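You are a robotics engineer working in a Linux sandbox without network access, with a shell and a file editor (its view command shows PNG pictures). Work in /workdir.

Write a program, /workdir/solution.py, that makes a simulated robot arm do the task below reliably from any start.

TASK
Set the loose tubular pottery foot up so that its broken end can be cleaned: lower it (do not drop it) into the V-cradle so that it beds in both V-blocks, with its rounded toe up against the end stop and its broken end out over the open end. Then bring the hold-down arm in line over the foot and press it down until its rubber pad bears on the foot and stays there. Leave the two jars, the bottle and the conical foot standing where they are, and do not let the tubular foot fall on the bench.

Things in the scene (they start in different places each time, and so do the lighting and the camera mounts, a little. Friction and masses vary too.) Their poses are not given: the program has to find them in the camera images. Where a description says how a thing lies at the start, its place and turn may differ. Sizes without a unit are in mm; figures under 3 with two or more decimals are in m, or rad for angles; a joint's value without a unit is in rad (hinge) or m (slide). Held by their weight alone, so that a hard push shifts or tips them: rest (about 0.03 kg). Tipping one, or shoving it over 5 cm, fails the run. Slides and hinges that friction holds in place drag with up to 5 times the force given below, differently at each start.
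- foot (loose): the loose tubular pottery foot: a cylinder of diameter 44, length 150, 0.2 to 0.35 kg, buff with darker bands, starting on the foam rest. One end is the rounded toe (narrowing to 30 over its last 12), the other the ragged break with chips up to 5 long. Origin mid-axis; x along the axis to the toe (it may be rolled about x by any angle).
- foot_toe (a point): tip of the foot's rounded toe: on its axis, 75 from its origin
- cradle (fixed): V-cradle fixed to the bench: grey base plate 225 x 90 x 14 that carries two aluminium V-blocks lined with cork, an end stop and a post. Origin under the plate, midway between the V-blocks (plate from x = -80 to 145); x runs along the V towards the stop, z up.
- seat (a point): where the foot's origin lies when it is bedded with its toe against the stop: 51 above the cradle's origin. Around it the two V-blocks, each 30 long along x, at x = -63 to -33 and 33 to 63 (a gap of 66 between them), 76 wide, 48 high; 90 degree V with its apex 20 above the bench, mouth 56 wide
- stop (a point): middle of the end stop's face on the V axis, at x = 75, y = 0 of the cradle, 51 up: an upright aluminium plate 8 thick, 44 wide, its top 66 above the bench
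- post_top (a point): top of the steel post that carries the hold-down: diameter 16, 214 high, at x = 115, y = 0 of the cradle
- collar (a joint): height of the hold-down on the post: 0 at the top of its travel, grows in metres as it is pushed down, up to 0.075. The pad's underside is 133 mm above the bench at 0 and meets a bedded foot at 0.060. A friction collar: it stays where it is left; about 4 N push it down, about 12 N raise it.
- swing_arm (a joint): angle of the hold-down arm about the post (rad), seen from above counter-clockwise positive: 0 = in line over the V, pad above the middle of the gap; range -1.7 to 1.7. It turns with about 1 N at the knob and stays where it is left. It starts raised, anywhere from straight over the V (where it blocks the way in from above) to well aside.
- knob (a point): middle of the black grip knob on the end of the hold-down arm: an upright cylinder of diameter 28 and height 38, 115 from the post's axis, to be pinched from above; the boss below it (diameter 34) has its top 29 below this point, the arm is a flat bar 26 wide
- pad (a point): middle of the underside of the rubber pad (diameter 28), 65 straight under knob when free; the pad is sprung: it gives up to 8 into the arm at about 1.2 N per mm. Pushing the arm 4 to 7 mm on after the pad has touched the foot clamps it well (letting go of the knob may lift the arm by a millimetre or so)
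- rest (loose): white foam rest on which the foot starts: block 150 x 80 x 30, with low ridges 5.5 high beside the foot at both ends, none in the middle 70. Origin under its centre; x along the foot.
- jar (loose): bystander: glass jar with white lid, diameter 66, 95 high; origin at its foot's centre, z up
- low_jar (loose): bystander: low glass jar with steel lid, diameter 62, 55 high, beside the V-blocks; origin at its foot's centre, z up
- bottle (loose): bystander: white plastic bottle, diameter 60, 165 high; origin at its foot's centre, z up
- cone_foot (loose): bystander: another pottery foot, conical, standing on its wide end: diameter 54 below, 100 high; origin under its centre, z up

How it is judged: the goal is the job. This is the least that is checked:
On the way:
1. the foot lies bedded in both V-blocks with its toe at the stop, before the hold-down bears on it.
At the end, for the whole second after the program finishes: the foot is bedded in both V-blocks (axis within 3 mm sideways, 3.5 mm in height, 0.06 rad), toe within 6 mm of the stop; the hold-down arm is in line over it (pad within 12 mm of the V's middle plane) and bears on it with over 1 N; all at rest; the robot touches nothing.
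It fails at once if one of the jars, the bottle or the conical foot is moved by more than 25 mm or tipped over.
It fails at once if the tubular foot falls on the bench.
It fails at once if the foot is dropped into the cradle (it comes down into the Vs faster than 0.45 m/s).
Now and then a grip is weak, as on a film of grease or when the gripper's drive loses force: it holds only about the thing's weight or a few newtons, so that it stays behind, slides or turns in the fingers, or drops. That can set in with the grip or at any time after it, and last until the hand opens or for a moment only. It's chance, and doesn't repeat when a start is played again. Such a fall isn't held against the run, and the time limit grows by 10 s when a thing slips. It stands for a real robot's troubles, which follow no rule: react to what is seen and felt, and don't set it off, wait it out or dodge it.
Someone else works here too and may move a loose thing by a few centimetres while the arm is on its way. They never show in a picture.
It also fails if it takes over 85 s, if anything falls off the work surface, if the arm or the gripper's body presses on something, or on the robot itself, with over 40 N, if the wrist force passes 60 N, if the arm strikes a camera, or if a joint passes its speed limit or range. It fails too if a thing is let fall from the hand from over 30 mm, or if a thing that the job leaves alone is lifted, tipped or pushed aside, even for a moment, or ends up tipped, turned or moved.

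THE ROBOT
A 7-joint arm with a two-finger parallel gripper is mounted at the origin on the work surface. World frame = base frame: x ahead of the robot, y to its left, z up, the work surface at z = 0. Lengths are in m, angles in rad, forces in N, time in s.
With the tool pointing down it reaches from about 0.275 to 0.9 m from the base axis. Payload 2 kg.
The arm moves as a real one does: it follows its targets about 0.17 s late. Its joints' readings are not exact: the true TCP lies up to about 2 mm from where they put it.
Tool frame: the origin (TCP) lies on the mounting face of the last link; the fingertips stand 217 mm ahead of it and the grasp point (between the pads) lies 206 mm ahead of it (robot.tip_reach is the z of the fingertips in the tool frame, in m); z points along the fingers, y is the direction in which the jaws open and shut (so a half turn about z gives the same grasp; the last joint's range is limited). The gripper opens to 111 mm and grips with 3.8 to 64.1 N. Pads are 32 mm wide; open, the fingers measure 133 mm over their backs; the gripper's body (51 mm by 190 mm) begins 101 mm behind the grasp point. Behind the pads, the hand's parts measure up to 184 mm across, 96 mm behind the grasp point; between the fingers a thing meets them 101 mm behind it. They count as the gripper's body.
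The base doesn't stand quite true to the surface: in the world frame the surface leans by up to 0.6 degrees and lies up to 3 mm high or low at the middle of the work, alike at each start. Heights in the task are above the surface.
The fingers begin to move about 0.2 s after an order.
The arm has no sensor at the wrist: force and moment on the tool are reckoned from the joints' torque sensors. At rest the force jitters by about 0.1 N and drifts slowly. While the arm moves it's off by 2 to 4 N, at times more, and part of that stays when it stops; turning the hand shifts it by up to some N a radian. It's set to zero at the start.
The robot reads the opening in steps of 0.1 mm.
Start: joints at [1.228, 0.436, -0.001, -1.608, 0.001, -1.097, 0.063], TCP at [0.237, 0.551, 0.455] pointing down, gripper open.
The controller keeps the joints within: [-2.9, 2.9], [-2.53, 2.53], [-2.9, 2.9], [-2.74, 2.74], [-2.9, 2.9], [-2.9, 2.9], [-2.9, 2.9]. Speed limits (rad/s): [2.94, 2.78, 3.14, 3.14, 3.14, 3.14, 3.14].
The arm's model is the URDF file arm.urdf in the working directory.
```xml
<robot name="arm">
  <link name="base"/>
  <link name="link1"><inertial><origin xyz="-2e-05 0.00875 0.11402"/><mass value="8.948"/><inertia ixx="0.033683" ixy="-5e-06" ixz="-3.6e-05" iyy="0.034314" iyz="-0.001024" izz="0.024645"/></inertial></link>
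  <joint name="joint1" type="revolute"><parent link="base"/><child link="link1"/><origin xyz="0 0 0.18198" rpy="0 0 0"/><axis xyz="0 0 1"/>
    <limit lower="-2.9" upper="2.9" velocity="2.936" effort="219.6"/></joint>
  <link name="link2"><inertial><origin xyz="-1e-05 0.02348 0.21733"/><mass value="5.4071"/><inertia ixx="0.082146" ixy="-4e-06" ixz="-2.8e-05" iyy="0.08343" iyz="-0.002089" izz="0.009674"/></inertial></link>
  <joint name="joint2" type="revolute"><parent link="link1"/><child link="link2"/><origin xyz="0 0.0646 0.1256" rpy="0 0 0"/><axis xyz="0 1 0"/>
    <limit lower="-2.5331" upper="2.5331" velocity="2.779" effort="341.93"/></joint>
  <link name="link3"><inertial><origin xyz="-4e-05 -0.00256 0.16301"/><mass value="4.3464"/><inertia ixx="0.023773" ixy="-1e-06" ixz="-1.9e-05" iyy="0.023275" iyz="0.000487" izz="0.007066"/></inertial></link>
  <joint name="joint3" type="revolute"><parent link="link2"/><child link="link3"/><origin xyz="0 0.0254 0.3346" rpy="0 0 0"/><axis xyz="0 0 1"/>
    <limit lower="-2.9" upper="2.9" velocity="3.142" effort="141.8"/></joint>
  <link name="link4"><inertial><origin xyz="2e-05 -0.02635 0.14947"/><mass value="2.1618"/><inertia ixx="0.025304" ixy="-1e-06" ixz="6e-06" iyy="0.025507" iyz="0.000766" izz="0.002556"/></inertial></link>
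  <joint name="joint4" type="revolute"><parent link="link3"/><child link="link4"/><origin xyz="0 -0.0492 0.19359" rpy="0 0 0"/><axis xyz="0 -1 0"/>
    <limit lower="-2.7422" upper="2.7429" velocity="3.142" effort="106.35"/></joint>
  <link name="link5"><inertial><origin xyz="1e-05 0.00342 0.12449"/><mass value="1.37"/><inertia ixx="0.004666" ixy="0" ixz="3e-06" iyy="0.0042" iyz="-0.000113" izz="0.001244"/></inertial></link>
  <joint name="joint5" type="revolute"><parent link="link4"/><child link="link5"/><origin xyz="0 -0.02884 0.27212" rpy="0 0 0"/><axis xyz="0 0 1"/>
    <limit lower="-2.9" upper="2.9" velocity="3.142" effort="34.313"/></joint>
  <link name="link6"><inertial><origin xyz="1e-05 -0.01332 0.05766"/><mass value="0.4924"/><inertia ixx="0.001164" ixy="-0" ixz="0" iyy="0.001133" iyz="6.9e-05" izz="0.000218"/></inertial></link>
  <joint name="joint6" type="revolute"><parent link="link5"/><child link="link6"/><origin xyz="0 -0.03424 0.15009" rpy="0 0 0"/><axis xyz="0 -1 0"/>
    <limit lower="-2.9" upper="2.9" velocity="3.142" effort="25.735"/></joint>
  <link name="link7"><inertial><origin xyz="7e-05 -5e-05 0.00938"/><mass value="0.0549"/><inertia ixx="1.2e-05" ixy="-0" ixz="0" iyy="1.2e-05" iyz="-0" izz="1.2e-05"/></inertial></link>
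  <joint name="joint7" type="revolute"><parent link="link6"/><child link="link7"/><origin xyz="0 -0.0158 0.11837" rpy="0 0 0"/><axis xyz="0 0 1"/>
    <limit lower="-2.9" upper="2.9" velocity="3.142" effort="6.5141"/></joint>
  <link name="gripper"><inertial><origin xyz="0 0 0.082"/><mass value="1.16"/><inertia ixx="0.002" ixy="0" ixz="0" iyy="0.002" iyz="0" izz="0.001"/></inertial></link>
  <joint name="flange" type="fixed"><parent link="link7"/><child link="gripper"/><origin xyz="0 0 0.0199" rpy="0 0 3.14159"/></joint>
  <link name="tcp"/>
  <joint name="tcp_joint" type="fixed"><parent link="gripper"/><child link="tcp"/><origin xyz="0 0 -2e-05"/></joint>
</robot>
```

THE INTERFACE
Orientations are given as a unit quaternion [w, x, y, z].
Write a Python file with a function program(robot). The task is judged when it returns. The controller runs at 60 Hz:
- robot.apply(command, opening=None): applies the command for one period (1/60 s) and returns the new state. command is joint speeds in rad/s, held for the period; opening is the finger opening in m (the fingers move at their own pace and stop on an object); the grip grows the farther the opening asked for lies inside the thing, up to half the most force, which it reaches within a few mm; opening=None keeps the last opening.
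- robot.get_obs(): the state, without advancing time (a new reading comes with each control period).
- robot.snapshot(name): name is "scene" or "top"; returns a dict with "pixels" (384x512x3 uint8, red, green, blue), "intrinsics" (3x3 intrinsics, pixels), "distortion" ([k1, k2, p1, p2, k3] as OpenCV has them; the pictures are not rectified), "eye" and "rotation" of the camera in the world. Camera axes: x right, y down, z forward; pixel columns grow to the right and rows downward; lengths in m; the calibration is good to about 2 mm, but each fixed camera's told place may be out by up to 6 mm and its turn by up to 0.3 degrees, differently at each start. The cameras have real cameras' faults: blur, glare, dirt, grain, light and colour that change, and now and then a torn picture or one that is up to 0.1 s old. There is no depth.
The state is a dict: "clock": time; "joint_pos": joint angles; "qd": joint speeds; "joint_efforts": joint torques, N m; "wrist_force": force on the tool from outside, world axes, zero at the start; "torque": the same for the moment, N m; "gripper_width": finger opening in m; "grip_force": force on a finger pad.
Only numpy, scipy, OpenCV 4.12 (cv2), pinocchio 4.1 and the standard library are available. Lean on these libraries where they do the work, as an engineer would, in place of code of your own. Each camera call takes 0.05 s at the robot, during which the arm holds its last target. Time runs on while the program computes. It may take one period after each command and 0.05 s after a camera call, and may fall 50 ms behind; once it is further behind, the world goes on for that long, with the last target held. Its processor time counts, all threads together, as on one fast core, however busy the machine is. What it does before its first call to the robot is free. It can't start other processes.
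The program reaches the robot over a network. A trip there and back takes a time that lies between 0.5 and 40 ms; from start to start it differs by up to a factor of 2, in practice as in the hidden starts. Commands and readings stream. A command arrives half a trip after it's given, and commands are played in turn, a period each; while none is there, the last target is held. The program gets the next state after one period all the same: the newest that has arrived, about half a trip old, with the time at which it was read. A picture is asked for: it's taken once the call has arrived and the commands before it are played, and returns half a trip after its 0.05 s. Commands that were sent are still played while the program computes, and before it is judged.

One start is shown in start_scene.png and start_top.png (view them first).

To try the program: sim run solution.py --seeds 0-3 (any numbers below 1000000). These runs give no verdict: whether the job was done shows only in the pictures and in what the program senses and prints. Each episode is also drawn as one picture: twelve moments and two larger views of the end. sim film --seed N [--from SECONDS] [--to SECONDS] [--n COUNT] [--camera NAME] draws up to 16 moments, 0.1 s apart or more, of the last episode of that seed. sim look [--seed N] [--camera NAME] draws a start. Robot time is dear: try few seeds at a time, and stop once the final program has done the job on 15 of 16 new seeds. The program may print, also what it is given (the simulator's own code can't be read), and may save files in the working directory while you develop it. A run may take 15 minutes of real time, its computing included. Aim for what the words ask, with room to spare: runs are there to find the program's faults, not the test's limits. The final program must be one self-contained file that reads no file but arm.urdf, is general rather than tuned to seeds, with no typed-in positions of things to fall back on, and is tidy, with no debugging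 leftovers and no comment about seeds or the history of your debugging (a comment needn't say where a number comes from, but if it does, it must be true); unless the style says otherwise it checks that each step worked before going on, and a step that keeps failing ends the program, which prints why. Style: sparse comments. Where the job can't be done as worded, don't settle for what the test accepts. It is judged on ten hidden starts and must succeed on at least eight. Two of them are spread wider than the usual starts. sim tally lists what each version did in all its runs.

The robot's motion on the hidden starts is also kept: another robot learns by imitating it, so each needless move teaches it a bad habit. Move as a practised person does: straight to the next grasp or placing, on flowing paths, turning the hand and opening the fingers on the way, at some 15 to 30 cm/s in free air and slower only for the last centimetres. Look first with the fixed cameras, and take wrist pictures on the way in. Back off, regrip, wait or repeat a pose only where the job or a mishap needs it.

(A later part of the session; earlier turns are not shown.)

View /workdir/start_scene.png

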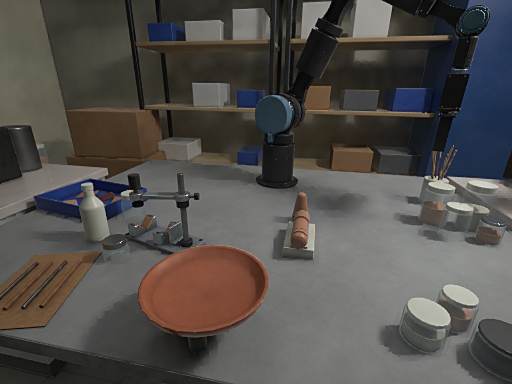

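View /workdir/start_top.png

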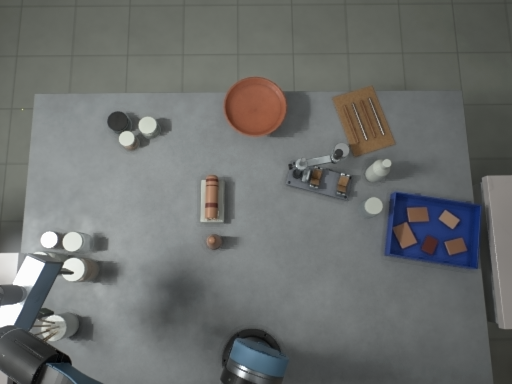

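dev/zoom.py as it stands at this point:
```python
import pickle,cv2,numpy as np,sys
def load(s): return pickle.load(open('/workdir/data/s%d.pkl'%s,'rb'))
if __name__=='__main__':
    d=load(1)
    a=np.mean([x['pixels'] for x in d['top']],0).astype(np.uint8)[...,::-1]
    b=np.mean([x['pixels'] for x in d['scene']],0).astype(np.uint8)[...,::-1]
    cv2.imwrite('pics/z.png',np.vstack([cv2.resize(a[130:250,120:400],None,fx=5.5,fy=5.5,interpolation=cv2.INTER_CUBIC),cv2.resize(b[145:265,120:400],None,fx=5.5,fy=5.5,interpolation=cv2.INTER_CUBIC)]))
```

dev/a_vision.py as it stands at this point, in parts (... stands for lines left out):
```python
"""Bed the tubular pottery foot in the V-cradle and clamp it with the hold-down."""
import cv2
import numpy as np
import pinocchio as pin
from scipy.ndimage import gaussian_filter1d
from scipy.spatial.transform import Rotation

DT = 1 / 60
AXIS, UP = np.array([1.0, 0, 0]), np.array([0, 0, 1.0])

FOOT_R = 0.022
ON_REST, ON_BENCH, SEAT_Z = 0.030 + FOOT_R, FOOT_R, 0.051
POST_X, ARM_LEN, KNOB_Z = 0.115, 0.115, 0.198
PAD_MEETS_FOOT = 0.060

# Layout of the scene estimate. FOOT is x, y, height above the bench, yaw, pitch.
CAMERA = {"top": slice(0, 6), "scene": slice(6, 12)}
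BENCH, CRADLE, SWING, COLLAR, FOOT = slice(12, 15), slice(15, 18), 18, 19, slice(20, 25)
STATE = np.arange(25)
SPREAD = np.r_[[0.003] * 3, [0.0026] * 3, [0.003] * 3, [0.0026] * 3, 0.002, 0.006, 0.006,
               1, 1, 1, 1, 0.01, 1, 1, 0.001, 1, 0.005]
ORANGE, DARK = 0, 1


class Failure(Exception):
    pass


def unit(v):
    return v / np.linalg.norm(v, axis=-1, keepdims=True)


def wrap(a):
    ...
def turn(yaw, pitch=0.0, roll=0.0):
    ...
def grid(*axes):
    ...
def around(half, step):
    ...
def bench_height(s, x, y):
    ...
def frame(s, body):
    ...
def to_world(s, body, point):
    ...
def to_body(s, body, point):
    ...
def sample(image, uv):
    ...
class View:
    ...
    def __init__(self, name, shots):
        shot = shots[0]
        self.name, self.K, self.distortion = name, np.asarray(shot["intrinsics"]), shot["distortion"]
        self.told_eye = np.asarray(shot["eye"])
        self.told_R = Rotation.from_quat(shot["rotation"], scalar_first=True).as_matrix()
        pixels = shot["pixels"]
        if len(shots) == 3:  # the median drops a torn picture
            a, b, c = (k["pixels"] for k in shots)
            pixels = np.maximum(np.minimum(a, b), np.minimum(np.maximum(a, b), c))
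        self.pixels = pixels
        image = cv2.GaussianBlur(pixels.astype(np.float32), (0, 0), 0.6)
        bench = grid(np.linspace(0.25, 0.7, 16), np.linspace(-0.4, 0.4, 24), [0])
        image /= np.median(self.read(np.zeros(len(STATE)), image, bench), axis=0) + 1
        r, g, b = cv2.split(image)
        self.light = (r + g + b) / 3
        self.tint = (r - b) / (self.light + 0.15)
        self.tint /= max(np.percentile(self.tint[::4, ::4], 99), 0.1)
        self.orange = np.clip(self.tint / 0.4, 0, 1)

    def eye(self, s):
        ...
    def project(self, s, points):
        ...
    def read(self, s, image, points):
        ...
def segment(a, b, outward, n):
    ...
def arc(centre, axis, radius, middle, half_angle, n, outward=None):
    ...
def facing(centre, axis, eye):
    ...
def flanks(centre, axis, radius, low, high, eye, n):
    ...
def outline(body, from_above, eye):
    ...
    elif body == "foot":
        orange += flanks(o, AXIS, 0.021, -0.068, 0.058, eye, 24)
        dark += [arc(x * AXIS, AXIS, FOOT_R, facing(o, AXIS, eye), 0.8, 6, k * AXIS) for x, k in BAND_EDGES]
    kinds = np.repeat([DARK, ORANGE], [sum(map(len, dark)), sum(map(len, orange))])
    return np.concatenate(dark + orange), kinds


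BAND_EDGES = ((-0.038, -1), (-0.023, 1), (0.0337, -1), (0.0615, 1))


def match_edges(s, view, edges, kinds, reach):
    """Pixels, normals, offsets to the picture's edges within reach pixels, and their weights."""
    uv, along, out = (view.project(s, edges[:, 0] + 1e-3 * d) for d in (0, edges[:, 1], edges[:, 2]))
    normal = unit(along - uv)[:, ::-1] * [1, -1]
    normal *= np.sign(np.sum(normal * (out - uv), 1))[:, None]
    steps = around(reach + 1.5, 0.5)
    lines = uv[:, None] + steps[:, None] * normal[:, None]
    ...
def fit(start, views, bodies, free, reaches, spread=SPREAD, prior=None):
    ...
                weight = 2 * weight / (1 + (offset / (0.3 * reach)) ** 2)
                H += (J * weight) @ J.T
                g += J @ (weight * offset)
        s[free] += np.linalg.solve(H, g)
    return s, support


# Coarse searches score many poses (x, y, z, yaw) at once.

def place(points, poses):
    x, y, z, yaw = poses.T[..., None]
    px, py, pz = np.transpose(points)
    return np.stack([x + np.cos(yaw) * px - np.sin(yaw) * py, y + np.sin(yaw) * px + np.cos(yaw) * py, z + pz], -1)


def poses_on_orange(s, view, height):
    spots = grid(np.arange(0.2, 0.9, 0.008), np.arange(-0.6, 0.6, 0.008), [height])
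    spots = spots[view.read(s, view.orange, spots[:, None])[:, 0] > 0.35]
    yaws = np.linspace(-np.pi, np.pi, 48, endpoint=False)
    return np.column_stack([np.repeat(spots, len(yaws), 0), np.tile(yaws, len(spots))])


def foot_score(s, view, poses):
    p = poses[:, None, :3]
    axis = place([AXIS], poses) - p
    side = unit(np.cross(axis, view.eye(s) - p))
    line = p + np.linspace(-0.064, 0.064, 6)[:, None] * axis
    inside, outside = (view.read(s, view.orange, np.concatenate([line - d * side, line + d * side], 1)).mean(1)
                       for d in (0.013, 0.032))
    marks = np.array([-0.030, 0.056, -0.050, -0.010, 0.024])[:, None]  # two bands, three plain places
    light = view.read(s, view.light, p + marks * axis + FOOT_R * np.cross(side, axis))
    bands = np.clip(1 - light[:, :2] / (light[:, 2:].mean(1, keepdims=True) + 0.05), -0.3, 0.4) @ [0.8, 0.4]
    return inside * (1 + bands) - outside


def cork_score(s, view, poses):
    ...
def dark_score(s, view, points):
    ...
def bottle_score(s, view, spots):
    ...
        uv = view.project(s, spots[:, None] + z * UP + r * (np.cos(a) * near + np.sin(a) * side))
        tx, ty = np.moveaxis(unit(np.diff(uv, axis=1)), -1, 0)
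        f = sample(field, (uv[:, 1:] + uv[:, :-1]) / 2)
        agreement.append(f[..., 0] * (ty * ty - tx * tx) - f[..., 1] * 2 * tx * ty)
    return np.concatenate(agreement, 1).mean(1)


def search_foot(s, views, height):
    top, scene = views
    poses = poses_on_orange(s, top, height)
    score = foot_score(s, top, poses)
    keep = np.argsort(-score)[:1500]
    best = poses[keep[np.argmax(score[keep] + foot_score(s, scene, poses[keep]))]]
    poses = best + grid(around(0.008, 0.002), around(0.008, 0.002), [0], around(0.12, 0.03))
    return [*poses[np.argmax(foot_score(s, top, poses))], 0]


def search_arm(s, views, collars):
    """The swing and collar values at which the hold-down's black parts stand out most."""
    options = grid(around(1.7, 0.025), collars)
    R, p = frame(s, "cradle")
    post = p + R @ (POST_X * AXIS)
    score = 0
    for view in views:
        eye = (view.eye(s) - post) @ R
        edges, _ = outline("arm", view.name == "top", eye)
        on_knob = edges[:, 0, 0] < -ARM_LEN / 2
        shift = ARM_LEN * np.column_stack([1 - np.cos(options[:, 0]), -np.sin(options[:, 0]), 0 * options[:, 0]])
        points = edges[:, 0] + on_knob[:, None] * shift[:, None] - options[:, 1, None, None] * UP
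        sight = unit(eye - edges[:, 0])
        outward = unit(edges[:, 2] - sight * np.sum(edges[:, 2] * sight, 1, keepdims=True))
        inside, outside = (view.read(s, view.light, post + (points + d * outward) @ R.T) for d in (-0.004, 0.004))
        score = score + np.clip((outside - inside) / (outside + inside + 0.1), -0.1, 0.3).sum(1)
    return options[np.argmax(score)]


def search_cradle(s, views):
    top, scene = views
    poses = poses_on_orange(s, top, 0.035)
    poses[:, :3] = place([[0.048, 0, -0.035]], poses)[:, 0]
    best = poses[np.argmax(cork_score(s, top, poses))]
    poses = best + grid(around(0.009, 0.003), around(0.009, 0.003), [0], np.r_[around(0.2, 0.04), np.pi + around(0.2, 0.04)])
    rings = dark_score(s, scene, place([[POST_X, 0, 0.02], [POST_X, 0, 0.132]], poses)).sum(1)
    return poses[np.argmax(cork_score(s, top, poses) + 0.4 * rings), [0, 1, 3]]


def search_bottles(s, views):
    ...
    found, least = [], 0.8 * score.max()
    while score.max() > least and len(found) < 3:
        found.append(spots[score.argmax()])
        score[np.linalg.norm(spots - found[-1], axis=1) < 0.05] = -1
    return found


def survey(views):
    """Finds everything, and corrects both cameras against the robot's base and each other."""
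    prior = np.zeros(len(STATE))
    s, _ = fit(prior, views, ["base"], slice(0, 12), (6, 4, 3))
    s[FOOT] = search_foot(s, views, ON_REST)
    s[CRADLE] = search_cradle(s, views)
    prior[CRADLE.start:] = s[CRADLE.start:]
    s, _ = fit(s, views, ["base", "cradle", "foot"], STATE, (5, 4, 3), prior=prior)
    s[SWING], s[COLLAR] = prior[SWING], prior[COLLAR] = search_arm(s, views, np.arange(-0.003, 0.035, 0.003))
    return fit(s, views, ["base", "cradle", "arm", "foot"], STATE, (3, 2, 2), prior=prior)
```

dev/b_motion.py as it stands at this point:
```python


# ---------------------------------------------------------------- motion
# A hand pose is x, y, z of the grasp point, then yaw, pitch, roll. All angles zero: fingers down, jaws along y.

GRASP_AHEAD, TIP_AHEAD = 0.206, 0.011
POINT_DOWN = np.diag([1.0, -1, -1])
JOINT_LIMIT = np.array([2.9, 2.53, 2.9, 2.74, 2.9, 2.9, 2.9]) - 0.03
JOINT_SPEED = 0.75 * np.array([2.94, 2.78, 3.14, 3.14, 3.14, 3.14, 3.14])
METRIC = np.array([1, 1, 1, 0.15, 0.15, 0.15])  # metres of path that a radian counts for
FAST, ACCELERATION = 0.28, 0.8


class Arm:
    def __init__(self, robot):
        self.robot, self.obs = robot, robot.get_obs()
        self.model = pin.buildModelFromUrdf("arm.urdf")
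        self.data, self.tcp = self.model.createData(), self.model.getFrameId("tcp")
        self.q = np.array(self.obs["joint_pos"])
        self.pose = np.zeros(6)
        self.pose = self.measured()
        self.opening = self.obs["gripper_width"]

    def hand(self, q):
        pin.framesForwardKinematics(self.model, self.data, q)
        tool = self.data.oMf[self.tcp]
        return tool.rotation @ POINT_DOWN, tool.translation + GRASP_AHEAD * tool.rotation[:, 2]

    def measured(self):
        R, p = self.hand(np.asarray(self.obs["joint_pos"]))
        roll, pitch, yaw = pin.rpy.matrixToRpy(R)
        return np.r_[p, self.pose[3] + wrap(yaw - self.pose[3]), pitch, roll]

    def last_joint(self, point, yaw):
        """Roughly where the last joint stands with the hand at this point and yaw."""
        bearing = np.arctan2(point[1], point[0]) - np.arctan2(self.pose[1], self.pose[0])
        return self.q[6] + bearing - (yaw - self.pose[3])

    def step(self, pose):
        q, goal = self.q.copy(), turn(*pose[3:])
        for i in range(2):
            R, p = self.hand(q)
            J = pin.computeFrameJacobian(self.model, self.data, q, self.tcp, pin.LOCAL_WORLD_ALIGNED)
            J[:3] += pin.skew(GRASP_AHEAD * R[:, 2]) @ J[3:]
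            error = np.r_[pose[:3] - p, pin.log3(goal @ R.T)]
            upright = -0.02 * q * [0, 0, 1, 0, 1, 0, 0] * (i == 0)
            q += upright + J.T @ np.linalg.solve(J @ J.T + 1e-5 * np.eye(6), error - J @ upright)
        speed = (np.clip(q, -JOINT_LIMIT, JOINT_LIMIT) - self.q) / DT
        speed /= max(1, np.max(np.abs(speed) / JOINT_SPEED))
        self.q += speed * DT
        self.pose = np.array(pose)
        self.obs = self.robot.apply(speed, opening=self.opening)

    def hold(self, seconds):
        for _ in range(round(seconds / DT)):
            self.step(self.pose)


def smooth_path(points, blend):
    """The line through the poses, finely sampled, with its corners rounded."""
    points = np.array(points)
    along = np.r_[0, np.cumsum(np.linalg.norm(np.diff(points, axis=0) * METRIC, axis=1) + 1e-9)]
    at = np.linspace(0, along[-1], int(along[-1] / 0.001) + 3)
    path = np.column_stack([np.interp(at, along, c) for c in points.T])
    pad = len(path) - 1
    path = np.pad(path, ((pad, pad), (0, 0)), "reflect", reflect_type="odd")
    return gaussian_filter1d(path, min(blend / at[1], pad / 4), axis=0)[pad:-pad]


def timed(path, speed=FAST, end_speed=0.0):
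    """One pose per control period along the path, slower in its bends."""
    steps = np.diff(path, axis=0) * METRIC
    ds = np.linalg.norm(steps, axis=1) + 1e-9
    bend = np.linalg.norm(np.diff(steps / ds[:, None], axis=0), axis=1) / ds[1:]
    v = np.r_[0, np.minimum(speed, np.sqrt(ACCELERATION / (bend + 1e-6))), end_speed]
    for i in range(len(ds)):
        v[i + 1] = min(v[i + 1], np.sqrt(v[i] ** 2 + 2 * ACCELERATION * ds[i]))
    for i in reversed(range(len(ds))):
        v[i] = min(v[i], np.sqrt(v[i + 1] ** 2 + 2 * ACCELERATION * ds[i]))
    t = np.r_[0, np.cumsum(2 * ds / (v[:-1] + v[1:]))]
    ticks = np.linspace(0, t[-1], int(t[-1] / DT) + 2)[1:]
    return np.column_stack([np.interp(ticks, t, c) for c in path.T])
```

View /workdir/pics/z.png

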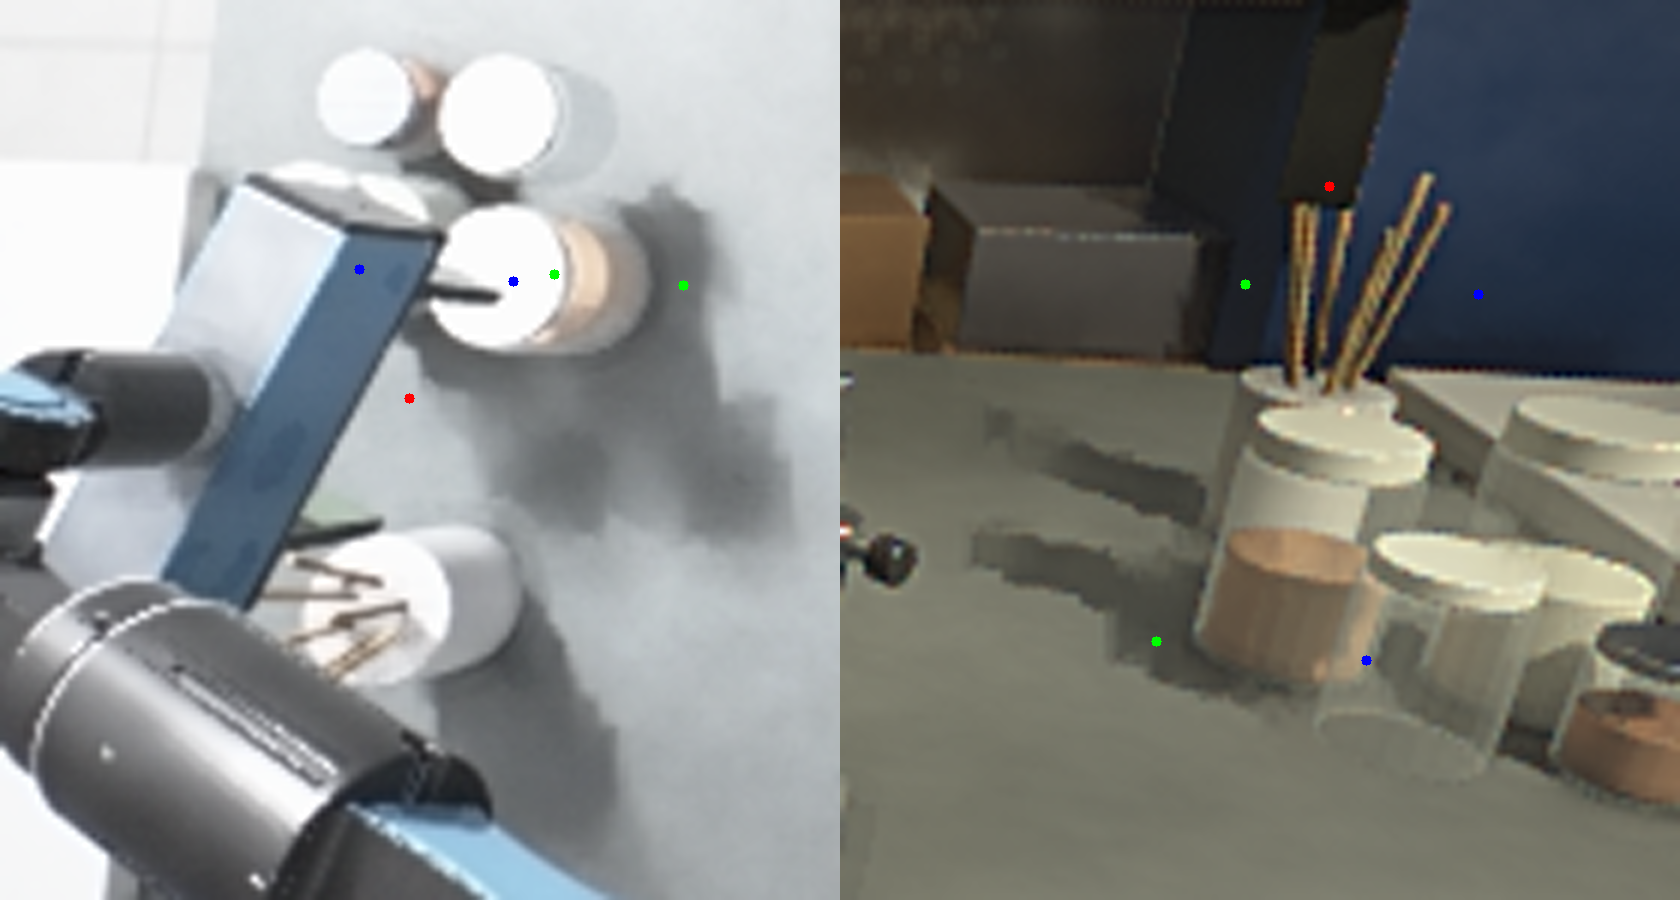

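```bash
cd /workdir; python3 - <<'E'
t=open('dev/a_vision.py').read()
def rep(a,b):
    global t
    assert t.count(a)==1,(a,t.count(a)); t=t.replace(a,b)
def between(a,b,new):
    global t
    i=t.index(a); j=t.index(b,i) if b else len(t); t=t[:i]+new+t[j:]
rep('''STATE = np.arange(25)
SPREAD = np.r_[[0.003] * 3, [0.0026] * 3, [0.003] * 3, [0.0026] * 3, 0.002, 0.006, 0.006,
               1, 1, 1, 1, 0.01, 1, 1, 0.001, 1, 0.005]
ORANGE, DARK = 0, 1


class Failure(Exception):
    pass
''','''STATE_SIZE = 25
# One row per entry: how far it may lie from its first guess.
SPREAD = np.diag(np.r_[[0.003] * 3, [0.0026] * 3, [0.003] * 3, [0.0026] * 3, 0.002, 0.006, 0.006,
                       1, 1, 1, 1, 0.01, 1, 1, 0.001, 1, 0.005])
ORANGE, DARK = 0, 1


class Mishap(Exception):
    """A step went wrong and may be tried again."""
''')
rep("PAD_MEETS_FOOT = 0.060\n","PAD_MEETS_FOOT = 0.060\nBAND_EDGES = ((-0.038, -1), (-0.023, 1), (0.0337, -1), (0.0615, 1))  # x on the foot, and the light side\n")
rep("BAND_EDGES = ((-0.038, -1), (-0.023, 1), (0.0337, -1), (0.0615, 1))\n\n\n","")
t=t.replace("len(STATE)","STATE_SIZE")
between("def fit(","# Coarse searches",'''def fit(start, views, bodies, basis, reaches, prior=None):
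    """Robust Gauss-Newton fit along the rows of basis. Also gives each body's share of edges found in the views."""
    prior = start if prior is None else prior
    u = np.linalg.lstsq(basis.T, start - prior, rcond=None)[0]
    for reach in reaches:
        s, H, g = prior + u @ basis, np.eye(len(u)), -u
        nudged = s + 1e-5 * basis
        support = dict.fromkeys(bodies, 0.0)
        for body in bodies:
            R, p = frame(s, body)
            frames = [frame(n, body) for n in nudged]
            for view in views:
                local, kinds = outline(body, view.name == "top", (view.eye(s) - p) @ R)
                edges = local @ R.T
                edges[:, 0] += p
                uv, normal, offset, weight = match_edges(s, view, edges, kinds, reach)
                moved = np.array([view.project(n, local[:, 0] @ Rn.T + pn) for n, (Rn, pn) in zip(nudged, frames)])
                J = np.sum((moved - uv) * normal, -1) / 1e-5
                support[body] += np.mean((weight > 0.4) & (np.abs(offset) < 1)) / len(views)
                weight = 2 * weight / (1 + (offset / (0.3 * reach)) ** 2)
                H += (J * weight) @ J.T
                g += J @ (weight * offset)
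        u += np.linalg.solve(H, g)
    return prior + u @ basis, support


''')
rep("# Coarse searches score many poses (x, y, z, yaw) at once.","# Coarse searches score many poses (x, y, z, yaw, pitch) at once.")
rep("    x, y, z, yaw = poses.T[..., None]","    x, y, z, yaw = poses.T[:4, :, None]")
rep("np.tile(yaws, len(spots))])","np.tile(yaws, len(spots)), np.zeros(len(spots) * len(yaws))])")
rep('''    p = poses[:, None, :3]
    axis = place([AXIS], poses) - p
''','''    p, yaw, pitch = poses[:, None, :3], poses[:, 3:4], poses[:, 4:5]
    axis = np.stack([np.cos(yaw) * np.cos(pitch), np.sin(yaw) * np.cos(pitch), -np.sin(pitch)], -1)
''')
between("def search_foot","def search_arm",'''def search_foot(s, views, heights, pitches):
    top, scene = views
    poses = poses_on_orange(s, top, np.mean(heights))
    poses = poses[np.argsort(-foot_score(s, top, poses))[:800]]
    options = []
    for height, pitch in grid(heights, pitches):
        sight = top.eye(s) - poses[:, :3]
        options.append(poses + [0, 0, 0, 0, pitch])
        options[-1][:, :3] += sight / sight[:, 2:] * (height - poses[:, 2:3])
    poses = np.vstack(options)
    best = poses[np.argmax(foot_score(s, top, poses) + foot_score(s, scene, poses))]
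    poses = best + grid(around(0.008, 0.002), around(0.008, 0.002), [0], around(0.12, 0.03), [0])
    return poses[np.argmax(foot_score(s, top, poses))]


''')
rep("def search_arm(s, views, collars):","def search_arm(s, views):")
rep("grid(around(1.7, 0.025), collars)","grid(around(1.7, 0.025), np.arange(-0.003, 0.045, 0.003))")
rep("    poses = best + grid(around(0.009, 0.003), around(0.009, 0.003), [0], np.r_[around(0.2, 0.04), np.pi + around(0.2, 0.04)])","    yaws = np.r_[around(0.2, 0.04), np.pi + around(0.2, 0.04)]\n    poses = best + grid(around(0.009, 0.003), around(0.009, 0.003), [0], yaws, [0])")
between("def survey",None,'''def survey(views):
    """Finds everything, and corrects both cameras against the robot's base and each other."""
    prior = np.zeros(STATE_SIZE)
    s, _ = fit(prior, views, ["base"], SPREAD[:BENCH.start], (6, 4, 3))
    s[FOOT] = prior[FOOT] = search_foot(s, views, [ON_REST], [0])
    s[CRADLE] = prior[CRADLE] = search_cradle(s, views)
    s, _ = fit(s, views, ["base", "cradle", "foot"], SPREAD, (5, 4, 3), prior)
    s[SWING], s[COLLAR] = prior[SWING], prior[COLLAR] = search_arm(s, views)
    return fit(s, views, ["base", "cradle", "arm", "foot"], SPREAD, (3, 2, 2), prior)


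def with_foot(s, pose):
    s = s.copy()
    s[FOOT] = pose
    return s


def fit_foot(s, views, freedom):
    basis = np.zeros((len(freedom), STATE_SIZE))
    basis[:, FOOT] = freedom
    s, support = fit(s, views, ["foot"], basis, (4, 3, 2, 2))
    return s, support["foot"]


def track_foot(s, views, freedom, counts):
    """Finds the foot near where s has it. Each row of freedom is a way in which it may have moved, and how far."""
    kept, support = fit_foot(s, views, freedom)
    if support < 0.85:
        poses = s[FOOT] + grid(*(np.linspace(-1, 1, n) for n in counts)) @ freedom
        best = poses[np.argmax(sum(foot_score(s, v, poses) for v in views))]
        moved, moved_support = fit_foot(with_foot(s, best), views, freedom)
        if moved_support > support + 0.05:
            return moved, moved_support
    return kept, support


def find_loose_foot(s, views):
    """Finds the foot wherever it has come to lie."""
    pose = search_foot(s, views, np.linspace(ON_BENCH, 0.07, 6), around(0.4, 0.2))
    return fit_foot(with_foot(s, pose), views, np.diag([0.02, 0.02, 0.005, 0.2, 0.1]))
''')
open('dev/a_vision.py','w').write(t)
E
cat > dev/b_motion.py <<'E'


# ---------------------------------------------------------------- motion
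# A hand pose is x, y, z of the grasp point, then yaw, pitch, roll. All angles zero: fingers down, jaws along y.

GRASP_AHEAD = 0.206
POINT_DOWN = np.diag([1.0, -1, -1])
JOINT_LIMIT = np.array([2.9, 2.53, 2.9, 2.74, 2.9, 2.9, 2.9]) - 0.03
JOINT_SPEED = 0.75 * np.array([2.94, 2.78, 3.14, 3.14, 3.14, 3.14, 3.14])
METRIC = np.array([1, 1, 1, 0.13, 0.13, 0.13])  # metres of path that a radian counts for
FAST, SLOW, CREEP, ACCELERATION = 0.28, 0.10, 0.015, 0.8
CLUTTER_TOP, MARGIN = 0.100, 0.022
# Parts that move with the hand: half length, half width, and underside above the grasp point.
GRIPPER_BODY, HELD_FOOT = (0.026, 0.095, 0.096), (0.078, FOOT_R, -FOOT_R)


def shifted(pose, offset):
    return np.r_[pose[:3] + offset, pose[3:]]


def smooth_path(points, blend):
    """The line through the poses, finely sampled, with its corners rounded."""
    points = np.array(points)
    along = np.r_[0, np.cumsum(np.linalg.norm(np.diff(points, axis=0) * METRIC, axis=1) + 1e-9)]
    at = np.linspace(0, along[-1], int(along[-1] / 0.001) + 3)
    path = np.column_stack([np.interp(at, along, c) for c in points.T])
    pad = len(path) - 1
    path = np.pad(path, ((pad, pad), (0, 0)), "reflect", reflect_type="odd")
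    return gaussian_filter1d(path, min(blend / at[1], pad / 4), axis=0)[pad:-pad]


def timed(path, speed, first, last):
    """One pose per control period along the path, slower in its bends."""
    steps = np.diff(path, axis=0) * METRIC
    ds = np.linalg.norm(steps, axis=1) + 1e-9
    bend = np.linalg.norm(np.diff(steps / ds[:, None], axis=0), axis=1) / ds[1:]
    v = np.r_[first, np.minimum(speed, np.sqrt(ACCELERATION / (bend + 1e-6))), last]
    for i in range(len(ds)):
        v[i + 1] = min(v[i + 1], np.sqrt(v[i] ** 2 + 2 * ACCELERATION * ds[i]))
    for i in reversed(range(len(ds))):
        v[i] = min(v[i], np.sqrt(v[i + 1] ** 2 + 2 * ACCELERATION * ds[i]))
    t = np.r_[0, np.cumsum(2 * ds / (v[:-1] + v[1:]))]
    ticks = np.linspace(0, t[-1], int(t[-1] / DT) + 2)[1:]
    return np.column_stack([np.interp(ticks, t, c) for c in path.T])


def lowest_safe(poses, parts, obstacles):
    """The least grasp height at which the parts pass over the clutter and the upright cylinders (x, y, r, top)."""
    x, y, radius, top = obstacles.T
    dx, dy = x - poses[..., 0:1], y - poses[..., 1:2]
    cos, sin = np.cos(poses[..., 3:4]), np.sin(poses[..., 3:4])
    along, across = np.abs(cos * dx + sin * dy), np.abs(cos * dy - sin * dx)
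    heights = []
    for length, width, underside in parts:
        near = np.maximum(along - length, 0) ** 2 + np.maximum(across - width, 0) ** 2 < (radius + MARGIN) ** 2
        heights.append(np.where(near, top, CLUTTER_TOP).max(-1) + MARGIN - underside)
    return np.max(heights, 0)


def route(start, goal, parts, obstacles):
    """Waypoints of a short, low way: bowed round tall things or drawn taut over them."""
    def curves(bows, n):
        t = np.linspace(0, 1, n)[:, None]
        return start + t * (goal - start) + 4 * t * (1 - t) * bows[:, None]

    sideways = np.linalg.norm(goal[:2] - start[:2]) * around(0.36, 0.09)
    bows = grid(sideways, sideways, [0], (goal[3] - start[3]) * around(0.25, 0.25), [0], [0])
    options = curves(bows, 30)
    length = np.linalg.norm(np.diff(options, axis=1) * METRIC, axis=2).sum(1)
    height = np.maximum(lowest_safe(options, parts, obstacles).max(1), max(start[2], goal[2]))
    reach = np.linalg.norm(options[..., :2], axis=2)
    out_of_reach = np.maximum(np.abs(reach - 0.57) - 0.26, 0).sum(1)
    path = curves(bows[[np.argmin(length + 2 * height + 10 * out_of_reach)]], 120)[0]
    floor = lowest_safe(path, parts, obstacles)
    floor[[0, -1]] = np.maximum(floor[[0, -1]], [start[2], goal[2]])
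    taut = []
    for i, z in enumerate(floor):
        while len(taut) > 1 and floor[taut[-1]] <= np.interp(taut[-1], [taut[-2], i], [floor[taut[-2]], z]):
            taut.pop()
        taut.append(i)
    path[:, 2] = np.interp(np.arange(len(path)), taut, floor[taut])
    return [*path, goal]


class Arm:
    def __init__(self, robot):
        self.robot, self.obs = robot, robot.get_obs()
        self.model = pin.buildModelFromUrdf("arm.urdf")
        self.data, self.tcp = self.model.createData(), self.model.getFrameId("tcp")
        self.q = np.array(self.obs["joint_pos"])
        self.pose = np.zeros(6)
        self.pose = self.measured()
        self.opening = self.width
        self.forces = deque([self.obs["wrist_force"]] * 12, maxlen=12)
        self.held = None  # the width of the thing in the fingers

    @property
    def width(self):
        return self.obs["gripper_width"]

    def hand(self, q):
        pin.framesForwardKinematics(self.model, self.data, q)
        tool = self.data.oMf[self.tcp]
        return tool.rotation @ POINT_DOWN, tool.translation + GRASP_AHEAD * tool.rotation[:, 2]

    def measured(self):
        R, p = self.hand(np.asarray(self.obs["joint_pos"]))
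        roll, pitch, yaw = pin.rpy.matrixToRpy(R)
        return np.r_[p, self.pose[3] + wrap(yaw - self.pose[3]), pitch, roll]

    def choose_yaw(self, point, yaw, then, turning):
        """The nearest yaw, give or take half turns, that leaves the last joint room to go on and turn."""
        def last_joint(p, angle):
            return self.q[6] + np.arctan2(p[1], p[0]) - np.arctan2(self.pose[1], self.pose[0]) - angle + self.pose[3]

        def cost(angle):
            worst = max(abs(last_joint(point, angle)), abs(last_joint(then, angle + turning)))
            return abs(angle - self.pose[3]) + 100 * max(worst - 2.65, 0)

        return min(self.pose[3] + wrap(yaw - self.pose[3]) + np.pi * np.arange(-2, 3), key=cost)

    def step(self, pose):
        q, goal = self.q.copy(), turn(*pose[3:])
        for i in range(2):
            R, p = self.hand(q)
            J = pin.computeFrameJacobian(self.model, self.data, q, self.tcp, pin.LOCAL_WORLD_ALIGNED)
            J[:3] += pin.skew(GRASP_AHEAD * R[:, 2]) @ J[3:]
            error = np.r_[pose[:3] - p, pin.log3(goal @ R.T)]
            elbow_up = -0.02 * q * [0, 0, 1, 0, 1, 0, 0] * (i == 0)
            q += elbow_up + J.T @ np.linalg.solve(J @ J.T + 1e-5 * np.eye(6), error - J @ elbow_up)
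        speed = (np.clip(q, -JOINT_LIMIT, JOINT_LIMIT) - self.q) / DT
        speed /= max(1, np.max(np.abs(speed) / JOINT_SPEED))
        self.q += speed * DT
        self.pose = np.array(pose)
        self.obs = self.robot.apply(speed, opening=self.opening)
        self.forces.append(self.obs["wrist_force"])
        if self.held and self.width < self.held - 0.004:
            self.held = None
            raise Mishap("the grip was lost")

    def jolt(self):
        """The force that has just set in; the reading's slow errors cancel."""
        forces = np.array(self.forces)
        return forces[-2:].mean(0) - np.median(forces[:-4], axis=0)

    def wait(self, seconds, until=lambda: False):
        for _ in range(round(seconds / DT)):
            if until():
                return
            self.step(self.pose)

    def ease(self, offset=0.0):
        """Draws the target back to where the hand is, so that it stops pushing."""
        self.step(shifted(self.measured(), offset))

    def move(self, waypoints, speed=FAST, blend=0.025, first=0.0, last=0.0, limit=15.0):
        for pose in timed(smooth_path([self.pose, *waypoints], blend), speed, first, last):
            self.step(pose)
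            jolt = self.jolt()
            if np.linalg.norm(jolt) > limit:
                self.ease(0.004 * unit(jolt))
                self.wait(0.3)
                raise Mishap("the hand met something on its way")

    def creep(self, direction, distance, touched):
        """Moves slowly until touched() holds, and tells whether it did."""
        for _ in range(int(distance / (CREEP * DT))):
            self.step(shifted(self.pose, CREEP * DT * direction))
            if touched():
                return True
        return False

    def await_grip(self, size):
        self.wait(0.9, until=lambda: self.obs["grip_force"] > 10)
        self.wait(0.05)
        if abs(self.width - size) > 0.003:
            raise Mishap(f"the fingers closed to {self.width * 1000:.0f} mm, not {size * 1000:.0f}")
        if self.obs["grip_force"] < 10:
            raise Mishap("the grip is weak")
        self.held = size

    def release(self, opening, pace=1.0):
        self.held, start = None, self.width
        for self.opening in np.arange(start + 0.001, min(start + 0.012, opening), pace * DT):
            self.step(self.pose)
        self.opening = opening
        self.wait(0.5, until=lambda: self.width > min(start + 0.004, opening - 0.001))
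E
cat > dev/c_task.py <<'E'


# ---------------------------------------------------------------- the job

KNOB_SIZE = 0.028
KNOB_GRIP_Z = KNOB_Z - 0.012  # low on the knob: the fingertips are just above the boss
OPEN_FOR_FOOT, OPEN_FOR_KNOB, SQUEEZE = 0.080, 0.064, 0.010
CLEAR_SWING, ASIDE = 1.12, 1.25
HOVER, TOE_GAP, OVER_VEE = 0.068, 0.008, 0.010
CLAMP_FORCE = 5.0
ATTEMPTS = 5


class Job:
    def __init__(self, robot):
        self.robot, self.arm = robot, Arm(robot)
        self.home = self.arm.pose.copy()
        self.s, self.bottles = None, []

    def look(self, names=("scene",), count=1):
        shots = [[self.robot.snapshot(name) for name in names] for _ in range(count)]
        return [View(name, k) for name, k in zip(names, zip(*shots))]

    def find_things(self):
        views = self.look(CAMERA, 3)
        self.s, support = survey(views)
        unclear = [body for body, share in support.items() if share < 0.5]
        if unclear:
            raise Mishap("the cameras do not show the " + " and the ".join(unclear))
        self.bottles = search_bottles(self.s, views)

    def obstacles(self):
        def cylinder(body, x, radius, top):
            centre = to_world(self.s, body, [x, 0, top])
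            return centre[0], centre[1], radius, centre[2]

        found = [cylinder("cradle", POST_X, 0.010, 0.214), cylinder("arm", -ARM_LEN, 0.015, 0.217)]
        found += [cylinder("arm", x, 0.018, 0.172) for x in np.linspace(-ARM_LEN, 0.035, 6)]
        found += [(x, y, radius, top) for x, y, _ in self.bottles for radius, top in ((0.016, 0.165), (0.031, 0.125))]
        return np.array(found)

    def travel(self, goal, last=0.0):
        arm = self.arm
        fingers = (0.016, max(arm.width, arm.opening) / 2 + 0.012, -0.011)
        parts = [fingers, GRIPPER_BODY] + [HELD_FOOT] * bool(arm.held)
        arm.move(route(arm.pose, goal, parts, self.obstacles()), last=last)

    # The hold-down

    def knob_arc(self, target, yaw):
        """Hand poses that take the knob to the target angle, jaws across the arm."""
        s, poses = self.s.copy(), []
        for s[SWING] in np.linspace(self.s[SWING], target, 20):
            poses.append(np.r_[to_world(s, "arm", [-ARM_LEN, 0, KNOB_GRIP_Z]), yaw + s[SWING] - self.s[SWING], 0, 0])
        return poses

    def reach_knob(self, target):
        arm, s = self.arm, self.s
        arc = self.knob_arc(target, 0.0)
        yaw = arm.choose_yaw(arc[0], s[CRADLE][2] + s[SWING], arc[-1], target - s[SWING])
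        arm.opening = OPEN_FOR_KNOB
        self.travel(self.knob_arc(target, yaw)[0])
        arm.opening = KNOB_SIZE - SQUEEZE
        arm.step(arm.pose)

    def swing(self, target):
        arm = self.arm
        arm.await_grip(KNOB_SIZE)
        arm.move(self.knob_arc(target, arm.pose[3])[1:], speed=0.24, blend=0.003, limit=30)
        self.s[SWING] = target

    def clear_the_way(self):
        if abs(self.s[SWING]) < CLEAR_SWING:
            # From near the middle it goes to the side where it does not hide the V from the scene camera.
            target = np.copysign(ASIDE, self.s[SWING] - 0.15 * np.sin(self.s[CRADLE][2]))
            self.reach_knob(target)
            self.swing(target)
            self.arm.release(OPEN_FOR_KNOB)

    def press(self):
        """Pushes the hold-down until the pad's spring adds its force to the collar's drag."""
        arm, trace = self.arm, []
        down = -frame(self.s, "cradle")[0][:, 2]

        def clamped():
            trace.append((arm.measured()[:3] @ down, -arm.obs["wrist_force"] @ down))
            depth, force = np.transpose(trace)
            behind = depth[-1] - depth
            drag = force[(behind > 0.0045) & (behind < 0.010)]
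            return len(drag) > 5 and force[-2:].mean() - np.median(drag) > CLAMP_FORCE or -arm.jolt() @ down > 20

        free = max(PAD_MEETS_FOOT - self.s[COLLAR] - 0.008, 0.001)
        start = arm.pose[2]
        arm.move([shifted(arm.pose, free * down)], speed=0.08, last=CREEP, limit=35)
        felt = arm.creep(down, 0.034, clamped)
        arm.ease(0.001 * down)
        self.s[COLLAR] += start - arm.pose[2]
        if not felt:
            raise Mishap("the pad was not felt to bear on the foot")

    def see_hold_down(self, views):
        self.s, support = fit(self.s, views, ["arm"], SPREAD[[SWING, COLLAR]] * [[0.05], [1]], (4, 3, 2))
        return support["arm"]

    # The foot

    def seat(self):
        R, p = frame(self.s, "cradle")
        centre = p + SEAT_Z * R[:, 2]
        return np.r_[centre[:2], SEAT_Z, self.s[CRADLE][2], 0]

    def in_vee(self):
        x, y, z = to_body(self.s, "cradle", frame(self.s, "foot")[1])
        yaw, pitch = wrap(self.s[FOOT][3] - self.s[CRADLE][2]), self.s[FOOT][4]
        return -0.04 < x < 0.01 and abs(y) < 0.006 and abs(z - SEAT_Z) < 0.005 and max(abs(yaw), abs(pitch)) < 0.07

    def bedded(self):
        return self.in_vee() and to_body(self.s, "cradle", frame(self.s, "foot")[1])[0] > -0.0045

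    def upright_plane(self, along, up, pitch):
        """The foot's freedom between the jaws, or in the V."""
        yaw = self.s[FOOT][3]
        return np.array([[along * np.cos(yaw), along * np.sin(yaw), 0, 0, 0], [0, 0, up, 0, 0], [0, 0, 0, 0, pitch]])

    def grasp_pose(self):
        """A grasp on the foot's middle, rolled about its axis if the gripper's body needs the room."""
        s = self.s
        R, point = frame(s, "foot")
        if self.in_vee():  # the fingers must stay in the gap between the V-blocks
            x = to_body(s, "cradle", point)[0]
            point = point + (max(x, -0.010) - x) * R[:, 0]
        turning = wrap(s[CRADLE][2] - s[FOOT][3])
        yaw = self.arm.choose_yaw(point, s[FOOT][3], self.seat(), turning)
        x, y, radius, top = self.obstacles().T
        body = grid(around(0.026, 0.013), around(0.095, 0.0095), [0.096, 0.12, 0.15])

        def cost(roll):
            p = (point + body @ turn(yaw, 0, roll).T)[:, None]
            gap = np.maximum(np.hypot(p[..., 0] - x, p[..., 1] - y) - radius, p[..., 2] - top).min()
            return 0.02 * abs(roll) - min(gap, 0.012)

        return np.r_[point, yaw, 0, min(around(0.15, 0.05), key=cost)]

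    def foot_has_moved(self):
        """Looks at the lying foot again and takes up its new pose if it has one."""
        freedom = np.diag([0.06, 0.06, 0, 0.5, 0])[[0, 1, 3]]
        views = self.look()
        for second_look in (False, True):
            if second_look:
                views = self.look(CAMERA)
            seen, support = track_foot(self.s, views, freedom, (19, 19, 9))
            change = seen[FOOT] - self.s[FOOT]
            if support > 0.4 and np.linalg.norm(change[:2]) < 0.004 and abs(change[3]) < 0.06:
                return False
        if support < 0.35:
            raise Mishap("the foot is not where it was")
        self.s = seen
        return True

    def pick(self):
        arm = self.arm
        arm.opening = OPEN_FOR_KNOB if self.in_vee() else OPEN_FOR_FOOT
        grasp = self.grasp_pose()
        self.travel(shifted(grasp, HOVER * turn(*grasp[3:])[:, 2]), last=0.8 * SLOW)
        if self.foot_has_moved():
            grasp = self.grasp_pose()
            arm.move([shifted(grasp, 0.8 * HOVER * turn(*grasp[3:])[:, 2]), grasp], speed=0.14, blend=0.01, limit=10)
        else:
            arm.move([grasp], speed=0.12, first=0.8 * SLOW, limit=10)
        arm.opening = 2 * FOOT_R - SQUEEZE
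        arm.await_grip(2 * FOOT_R)

    def see_foot_in_hand(self, offset):
        """The foot's origin from the grasp point, along and up, and its pitch; offset is the expected origin."""
        arm, yaw = self.arm, self.s[CRADLE][2]
        for settle in (0.0, 0.2):
            arm.wait(settle)
            before = arm.measured()[:3]
            views = self.look()
            arm.obs = self.robot.get_obs()
            hand = (before + arm.measured()[:3]) / 2
            expected = hand + turn(yaw) @ offset
            self.s[FOOT] = np.r_[expected - bench_height(self.s, *expected[:2]) * UP, yaw, 0]
            seen, support = track_foot(self.s, views, self.upright_plane(0.04, 0.016, 1.2), (17, 7, 31))
            slip, pitch = (frame(seen, "foot")[1] - expected) @ turn(yaw), seen[FOOT][4]
            if support > 0.25 and np.linalg.norm(slip) < 0.005 and abs(pitch) < 0.05:
                return offset, 0.0
        return (offset + slip, pitch) if support > 0.35 else (offset, 0.0)

    def lay_in(self):
        """Carries the foot over the V, slides its toe to the stop and lowers it."""
        arm, s = self.arm, self.s
        R, _ = frame(s, "cradle")
        along = R[:, 0]
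        offset = (frame(s, "foot")[1] - arm.pose[:3]) @ turn(s[FOOT][3])
        yaw = arm.pose[3] + wrap(s[CRADLE][2] - s[FOOT][3])
        over_vee = to_world(s, "cradle", [-TOE_GAP, 0, SEAT_Z + OVER_VEE])
        ready = np.r_[over_vee - R @ offset, yaw, 0, 0]
        if self.in_vee():
            arm.move([shifted(arm.pose, OVER_VEE * UP), ready], speed=0.05, blend=0.003, last=CREEP)
        else:
            lying_pitch = s[FOOT][4]
            self.travel(shifted(ready, HOVER * UP))
            offset, pitch = self.see_foot_in_hand(offset)
            tilt = np.clip(-pitch, -0.25, 0.35)
            ready = np.r_[over_vee - R @ turn(0, tilt) @ offset, yaw, tilt * np.cos(yaw - s[CRADLE][2]), 0]
            arm.move([shifted(ready, 0.3 * HOVER * UP), ready], speed=SLOW, blend=0.005, last=CREEP, limit=10)
        arm.creep(along, TOE_GAP + 0.009, lambda: -arm.jolt() @ along > 2.5)
        arm.step(shifted(arm.pose, ((arm.measured() - arm.pose)[:3] @ along - 0.001) * along))
        felt = arm.creep(-UP, OVER_VEE + 0.010, lambda: arm.jolt()[2] > 6)
        arm.ease()
        self.s[FOOT] = self.seat()
        if not felt:
            raise Mishap("the foot was not felt to meet the V")
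        arm.release(OPEN_FOR_KNOB, pace=0.05)

    def check_bedded(self):
        for _ in range(2):
            self.s[FOOT] = self.seat()
            self.s, support = track_foot(self.s, self.look(), self.upright_plane(0.03, 0.012, 0.3), (15, 7, 9))
            if support > 0.25 and self.bedded():
                return
        raise Mishap("the foot is not bedded against the stop")

    def run(self):
        self.find_things()
        self.clear_the_way()
        self.pick()
        self.lay_in()
        self.reach_knob(0.0)
        self.check_bedded()
        self.swing(0.0)
        self.press()
        self.arm.release(OPEN_FOR_KNOB)
        self.arm.move([shifted(self.arm.pose, 0.07 * UP)])
        self.see_hold_down(self.look())
        self.check_bedded()


def program(robot):
    try:
        Job(robot).run()
    except Mishap as reason:
        print("Stopped:", reason)
E
sed -i 's/^import cv2$/from collections import deque\n\nimport cv2/' dev/a_vision.py
cat >> dev/z_log.py <<'E'

np.set_printoptions(precision=3, suppress=True, linewidth=200)
_J = []
def _now(): return _L['obs'][-1]['clock'] if _L['obs'] else 0
def _wrapm(cls, name, show=None):
    f = getattr(cls, name)
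    def g(self, *a, **k):
        if cls is Job and not _J: _J.append(self)
        note(name, getattr(_J[0], 's', None))
        try: r = f(self, *a, **k)
        except Mishap as e:
            if not getattr(e, 'told', 0): print('%.1f MISHAP in %s: %s' % (_now(), name, e)); e.told = 1; note('MISHAP')
            raise
        if show: print('%.1f' % _now(), name, show(self, r, a))
        return r
    setattr(cls, name, g)
def _hand(): return to_body(_J[0].s, 'cradle', _J[0].arm.measured()[:3]) * 1e3
for _n in ('pick', 'lay_in', 'reach_knob', 'swing', 'press', 'travel', 'look', 'check_bedded', 'recover', 'clamp'):
    if hasattr(Job, _n): _wrapm(Job, _n)
_wrapm(Job, 'find_things', lambda j, r, a: j.s[12:])
_wrapm(Job, 'see_hold_down', lambda j, r, a: '%.2f %s' % (r, j.s[18:20]))
_wrapm(Arm, 'creep', lambda j, r, a: '%s %s' % (r, _hand()))
for _n in ('release', 'await_grip', 'ease'): _wrapm(Arm, _n)
_tf = track_foot
def track_foot(s, views, fr, c):
    r, sup = _tf(s, views, fr, c); d = r[FOOT] - s[FOOT]
    print('%.1f   track %d views support %.2f  local mm %s  yaw,pitch %s' % (_now(), len(views), sup, np.round(d[:3] @ turn(s[FOOT][3]) * 1e3, 1), d[3:]))
    return r, sup
E
cat > dev/build.sh <<'E'
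cd /workdir; cat dev/a_vision.py dev/b_motion.py dev/c_task.py > solution.py; cat solution.py dev/z_log.py > exp.py
E
sh dev/build.sh; OMP_NUM_THREADS=1 python3 - <<'E'
import sys,time; sys.path.insert(0,'dev')
from zoom import *
from solution import *
np.set_printoptions(precision=3,suppress=True,linewidth=200)
class R:
    def __init__(s,d): s.d=d; s.i=0
    def get_obs(s): return s.d['obs']
    def snapshot(s,n): s.i+=1; return s.d[n][(s.i//2)%3]
for sd in range(24):
    j=Job(R(load(sd))); j.find_things(); s=j.s
    if abs(s[SWING])<CLEAR_SWING: s[SWING]=np.copysign(ASIDE,s[SWING]-.15)
    g=j.grasp_pose(); goal=np.r_[to_world(s,'cradle',[-.008,0,.129]),g[3]+wrap(s[CRADLE][2]-s[FOOT][3]),0,0]
    t=time.time(); w=np.array(route(g,goal,[(.016,.034,-.011),GRIPPER_BODY,HELD_FOOT],j.obstacles())); p=timed(smooth_path([g,*w],.025),FAST,0,0)
    u=unit(goal[:2]-g[:2]); print(sd,g,'%.3f s'%(time.time()-t),'dur %.1f zmax %.3f bow %.3f'%(len(p)/60,w[:,2].max(),np.abs((w[:,:2]-g[:2])@[u[1],-u[0]]).max()),'turn %.2f'%(goal[3]-g[3]))
E
```

```text
0 [0.631 0.22  0.053 2.212 0.    0.   ] 0.008 s dur 2.7 zmax 0.204 bow 0.112 turn -0.93
1 [ 0.613 -0.137  0.054  1.66   0.     0.   ] 0.007 s dur 2.4 zmax 0.193 bow 0.030 turn 0.19
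2 [0.569 0.235 0.051 0.319 0.    0.   ] 0.007 s dur 2.6 zmax 0.257 bow 0.007 turn 1.01
3 [ 0.481 -0.133  0.053  0.618  0.     0.   ] 0.007 s dur 2.6 zmax 0.198 bow 0.035 turn 1.00
4 [0.58  0.131 0.052 0.658 0.    0.   ] 0.007 s dur 2.4 zmax 0.259 bow 0.000 turn 0.65
5 [ 0.57  -0.247  0.055 -0.31   0.     0.   ] 0.008 s dur 2.7 zmax 0.217 bow 0.000 turn 1.75
6 [0.537 0.141 0.052 1.212 0.    0.   ] 0.008 s dur 2.6 zmax 0.260 bow 0.000 turn 0.29
7 [ 0.499 -0.103  0.053  2.508  0.     0.   ] 0.007 s dur 2.6 zmax 0.203 bow 0.010 turn -1.10
8 [0.546 0.077 0.052 0.84  0.    0.   ] 0.008 s dur 2.5 zmax 0.258 bow 0.000 turn 0.90
9 [ 0.658 -0.248  0.056 -0.507  0.     0.   ] 0.008 s dur 3.3 zmax 0.215 bow 0.000 turn -0.90
10 [0.584 0.131 0.053 2.396 0.    0.   ] 0.008 s dur 2.9 zmax 0.203 bow 0.096 turn -1.03
11 [0.585 0.144 0.051 0.434 0.    0.   ] 0.008 s dur 2.6 zmax 0.258 bow 0.000 turn 0.85
12 [ 0.486 -0.24   0.055  0.204  0.     0.   ] 0.007 s dur 3.0 zmax 0.211 bow 0.000 turn 1.18
13 [ 0.598 -0.165  0.056 -0.529  0.     0.   ] 0.008 s dur 2.6 zmax 0.216 bow 0.000 turn 1.95
14 [ 0.639 -0.086  0.055  2.384  0.     0.   ] 0.009 s dur 2.5 zmax 0.217 bow 0.000 turn -0.60
15 [0.521 0.134 0.052 0.721 0.    0.   ] 0.008 s dur 2.6 zmax 0.259 bow 0.000 turn 0.57
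16 [ 0.629 -0.282  0.054 -0.017  0.     0.   ] 0.010 s dur 2.7 zmax 0.209 bow 0.000 turn -1.65
17 [0.485 0.204 0.052 2.187 0.    0.   ] 0.010 s dur 2.9 zmax 0.244 bow 0.059 turn -0.71
18 [ 0.645 -0.218  0.055  1.928  0.     0.   ] 0.007 s dur 2.5 zmax 0.209 bow 0.000 turn -0.62
19 [ 0.623 -0.14   0.054  1.888  0.     0.   ] 0.008 s dur 2.6 zmax 0.209 bow 0.000 turn -0.58
20 [ 0.585 -0.146  0.055  0.398  0.     0.   ] 0.009 s dur 2.6 zmax 0.216 bow 0.000 turn -1.96
21 [0.57  0.219 0.053 0.12  0.    0.   ] 0.008 s dur 3.2 zmax 0.217 bow 0.067 turn 1.20
22 [ 0.601 -0.125  0.052 -0.052  0.     0.   ] 0.008 s dur 2.6 zmax 0.203 bow 0.003 turn -1.43
23 [0.482 0.21  0.052 0.817 0.    0.   ] 0.007 s dur 2.5 zmax 0.201 bow 0.051 turn 0.52
```

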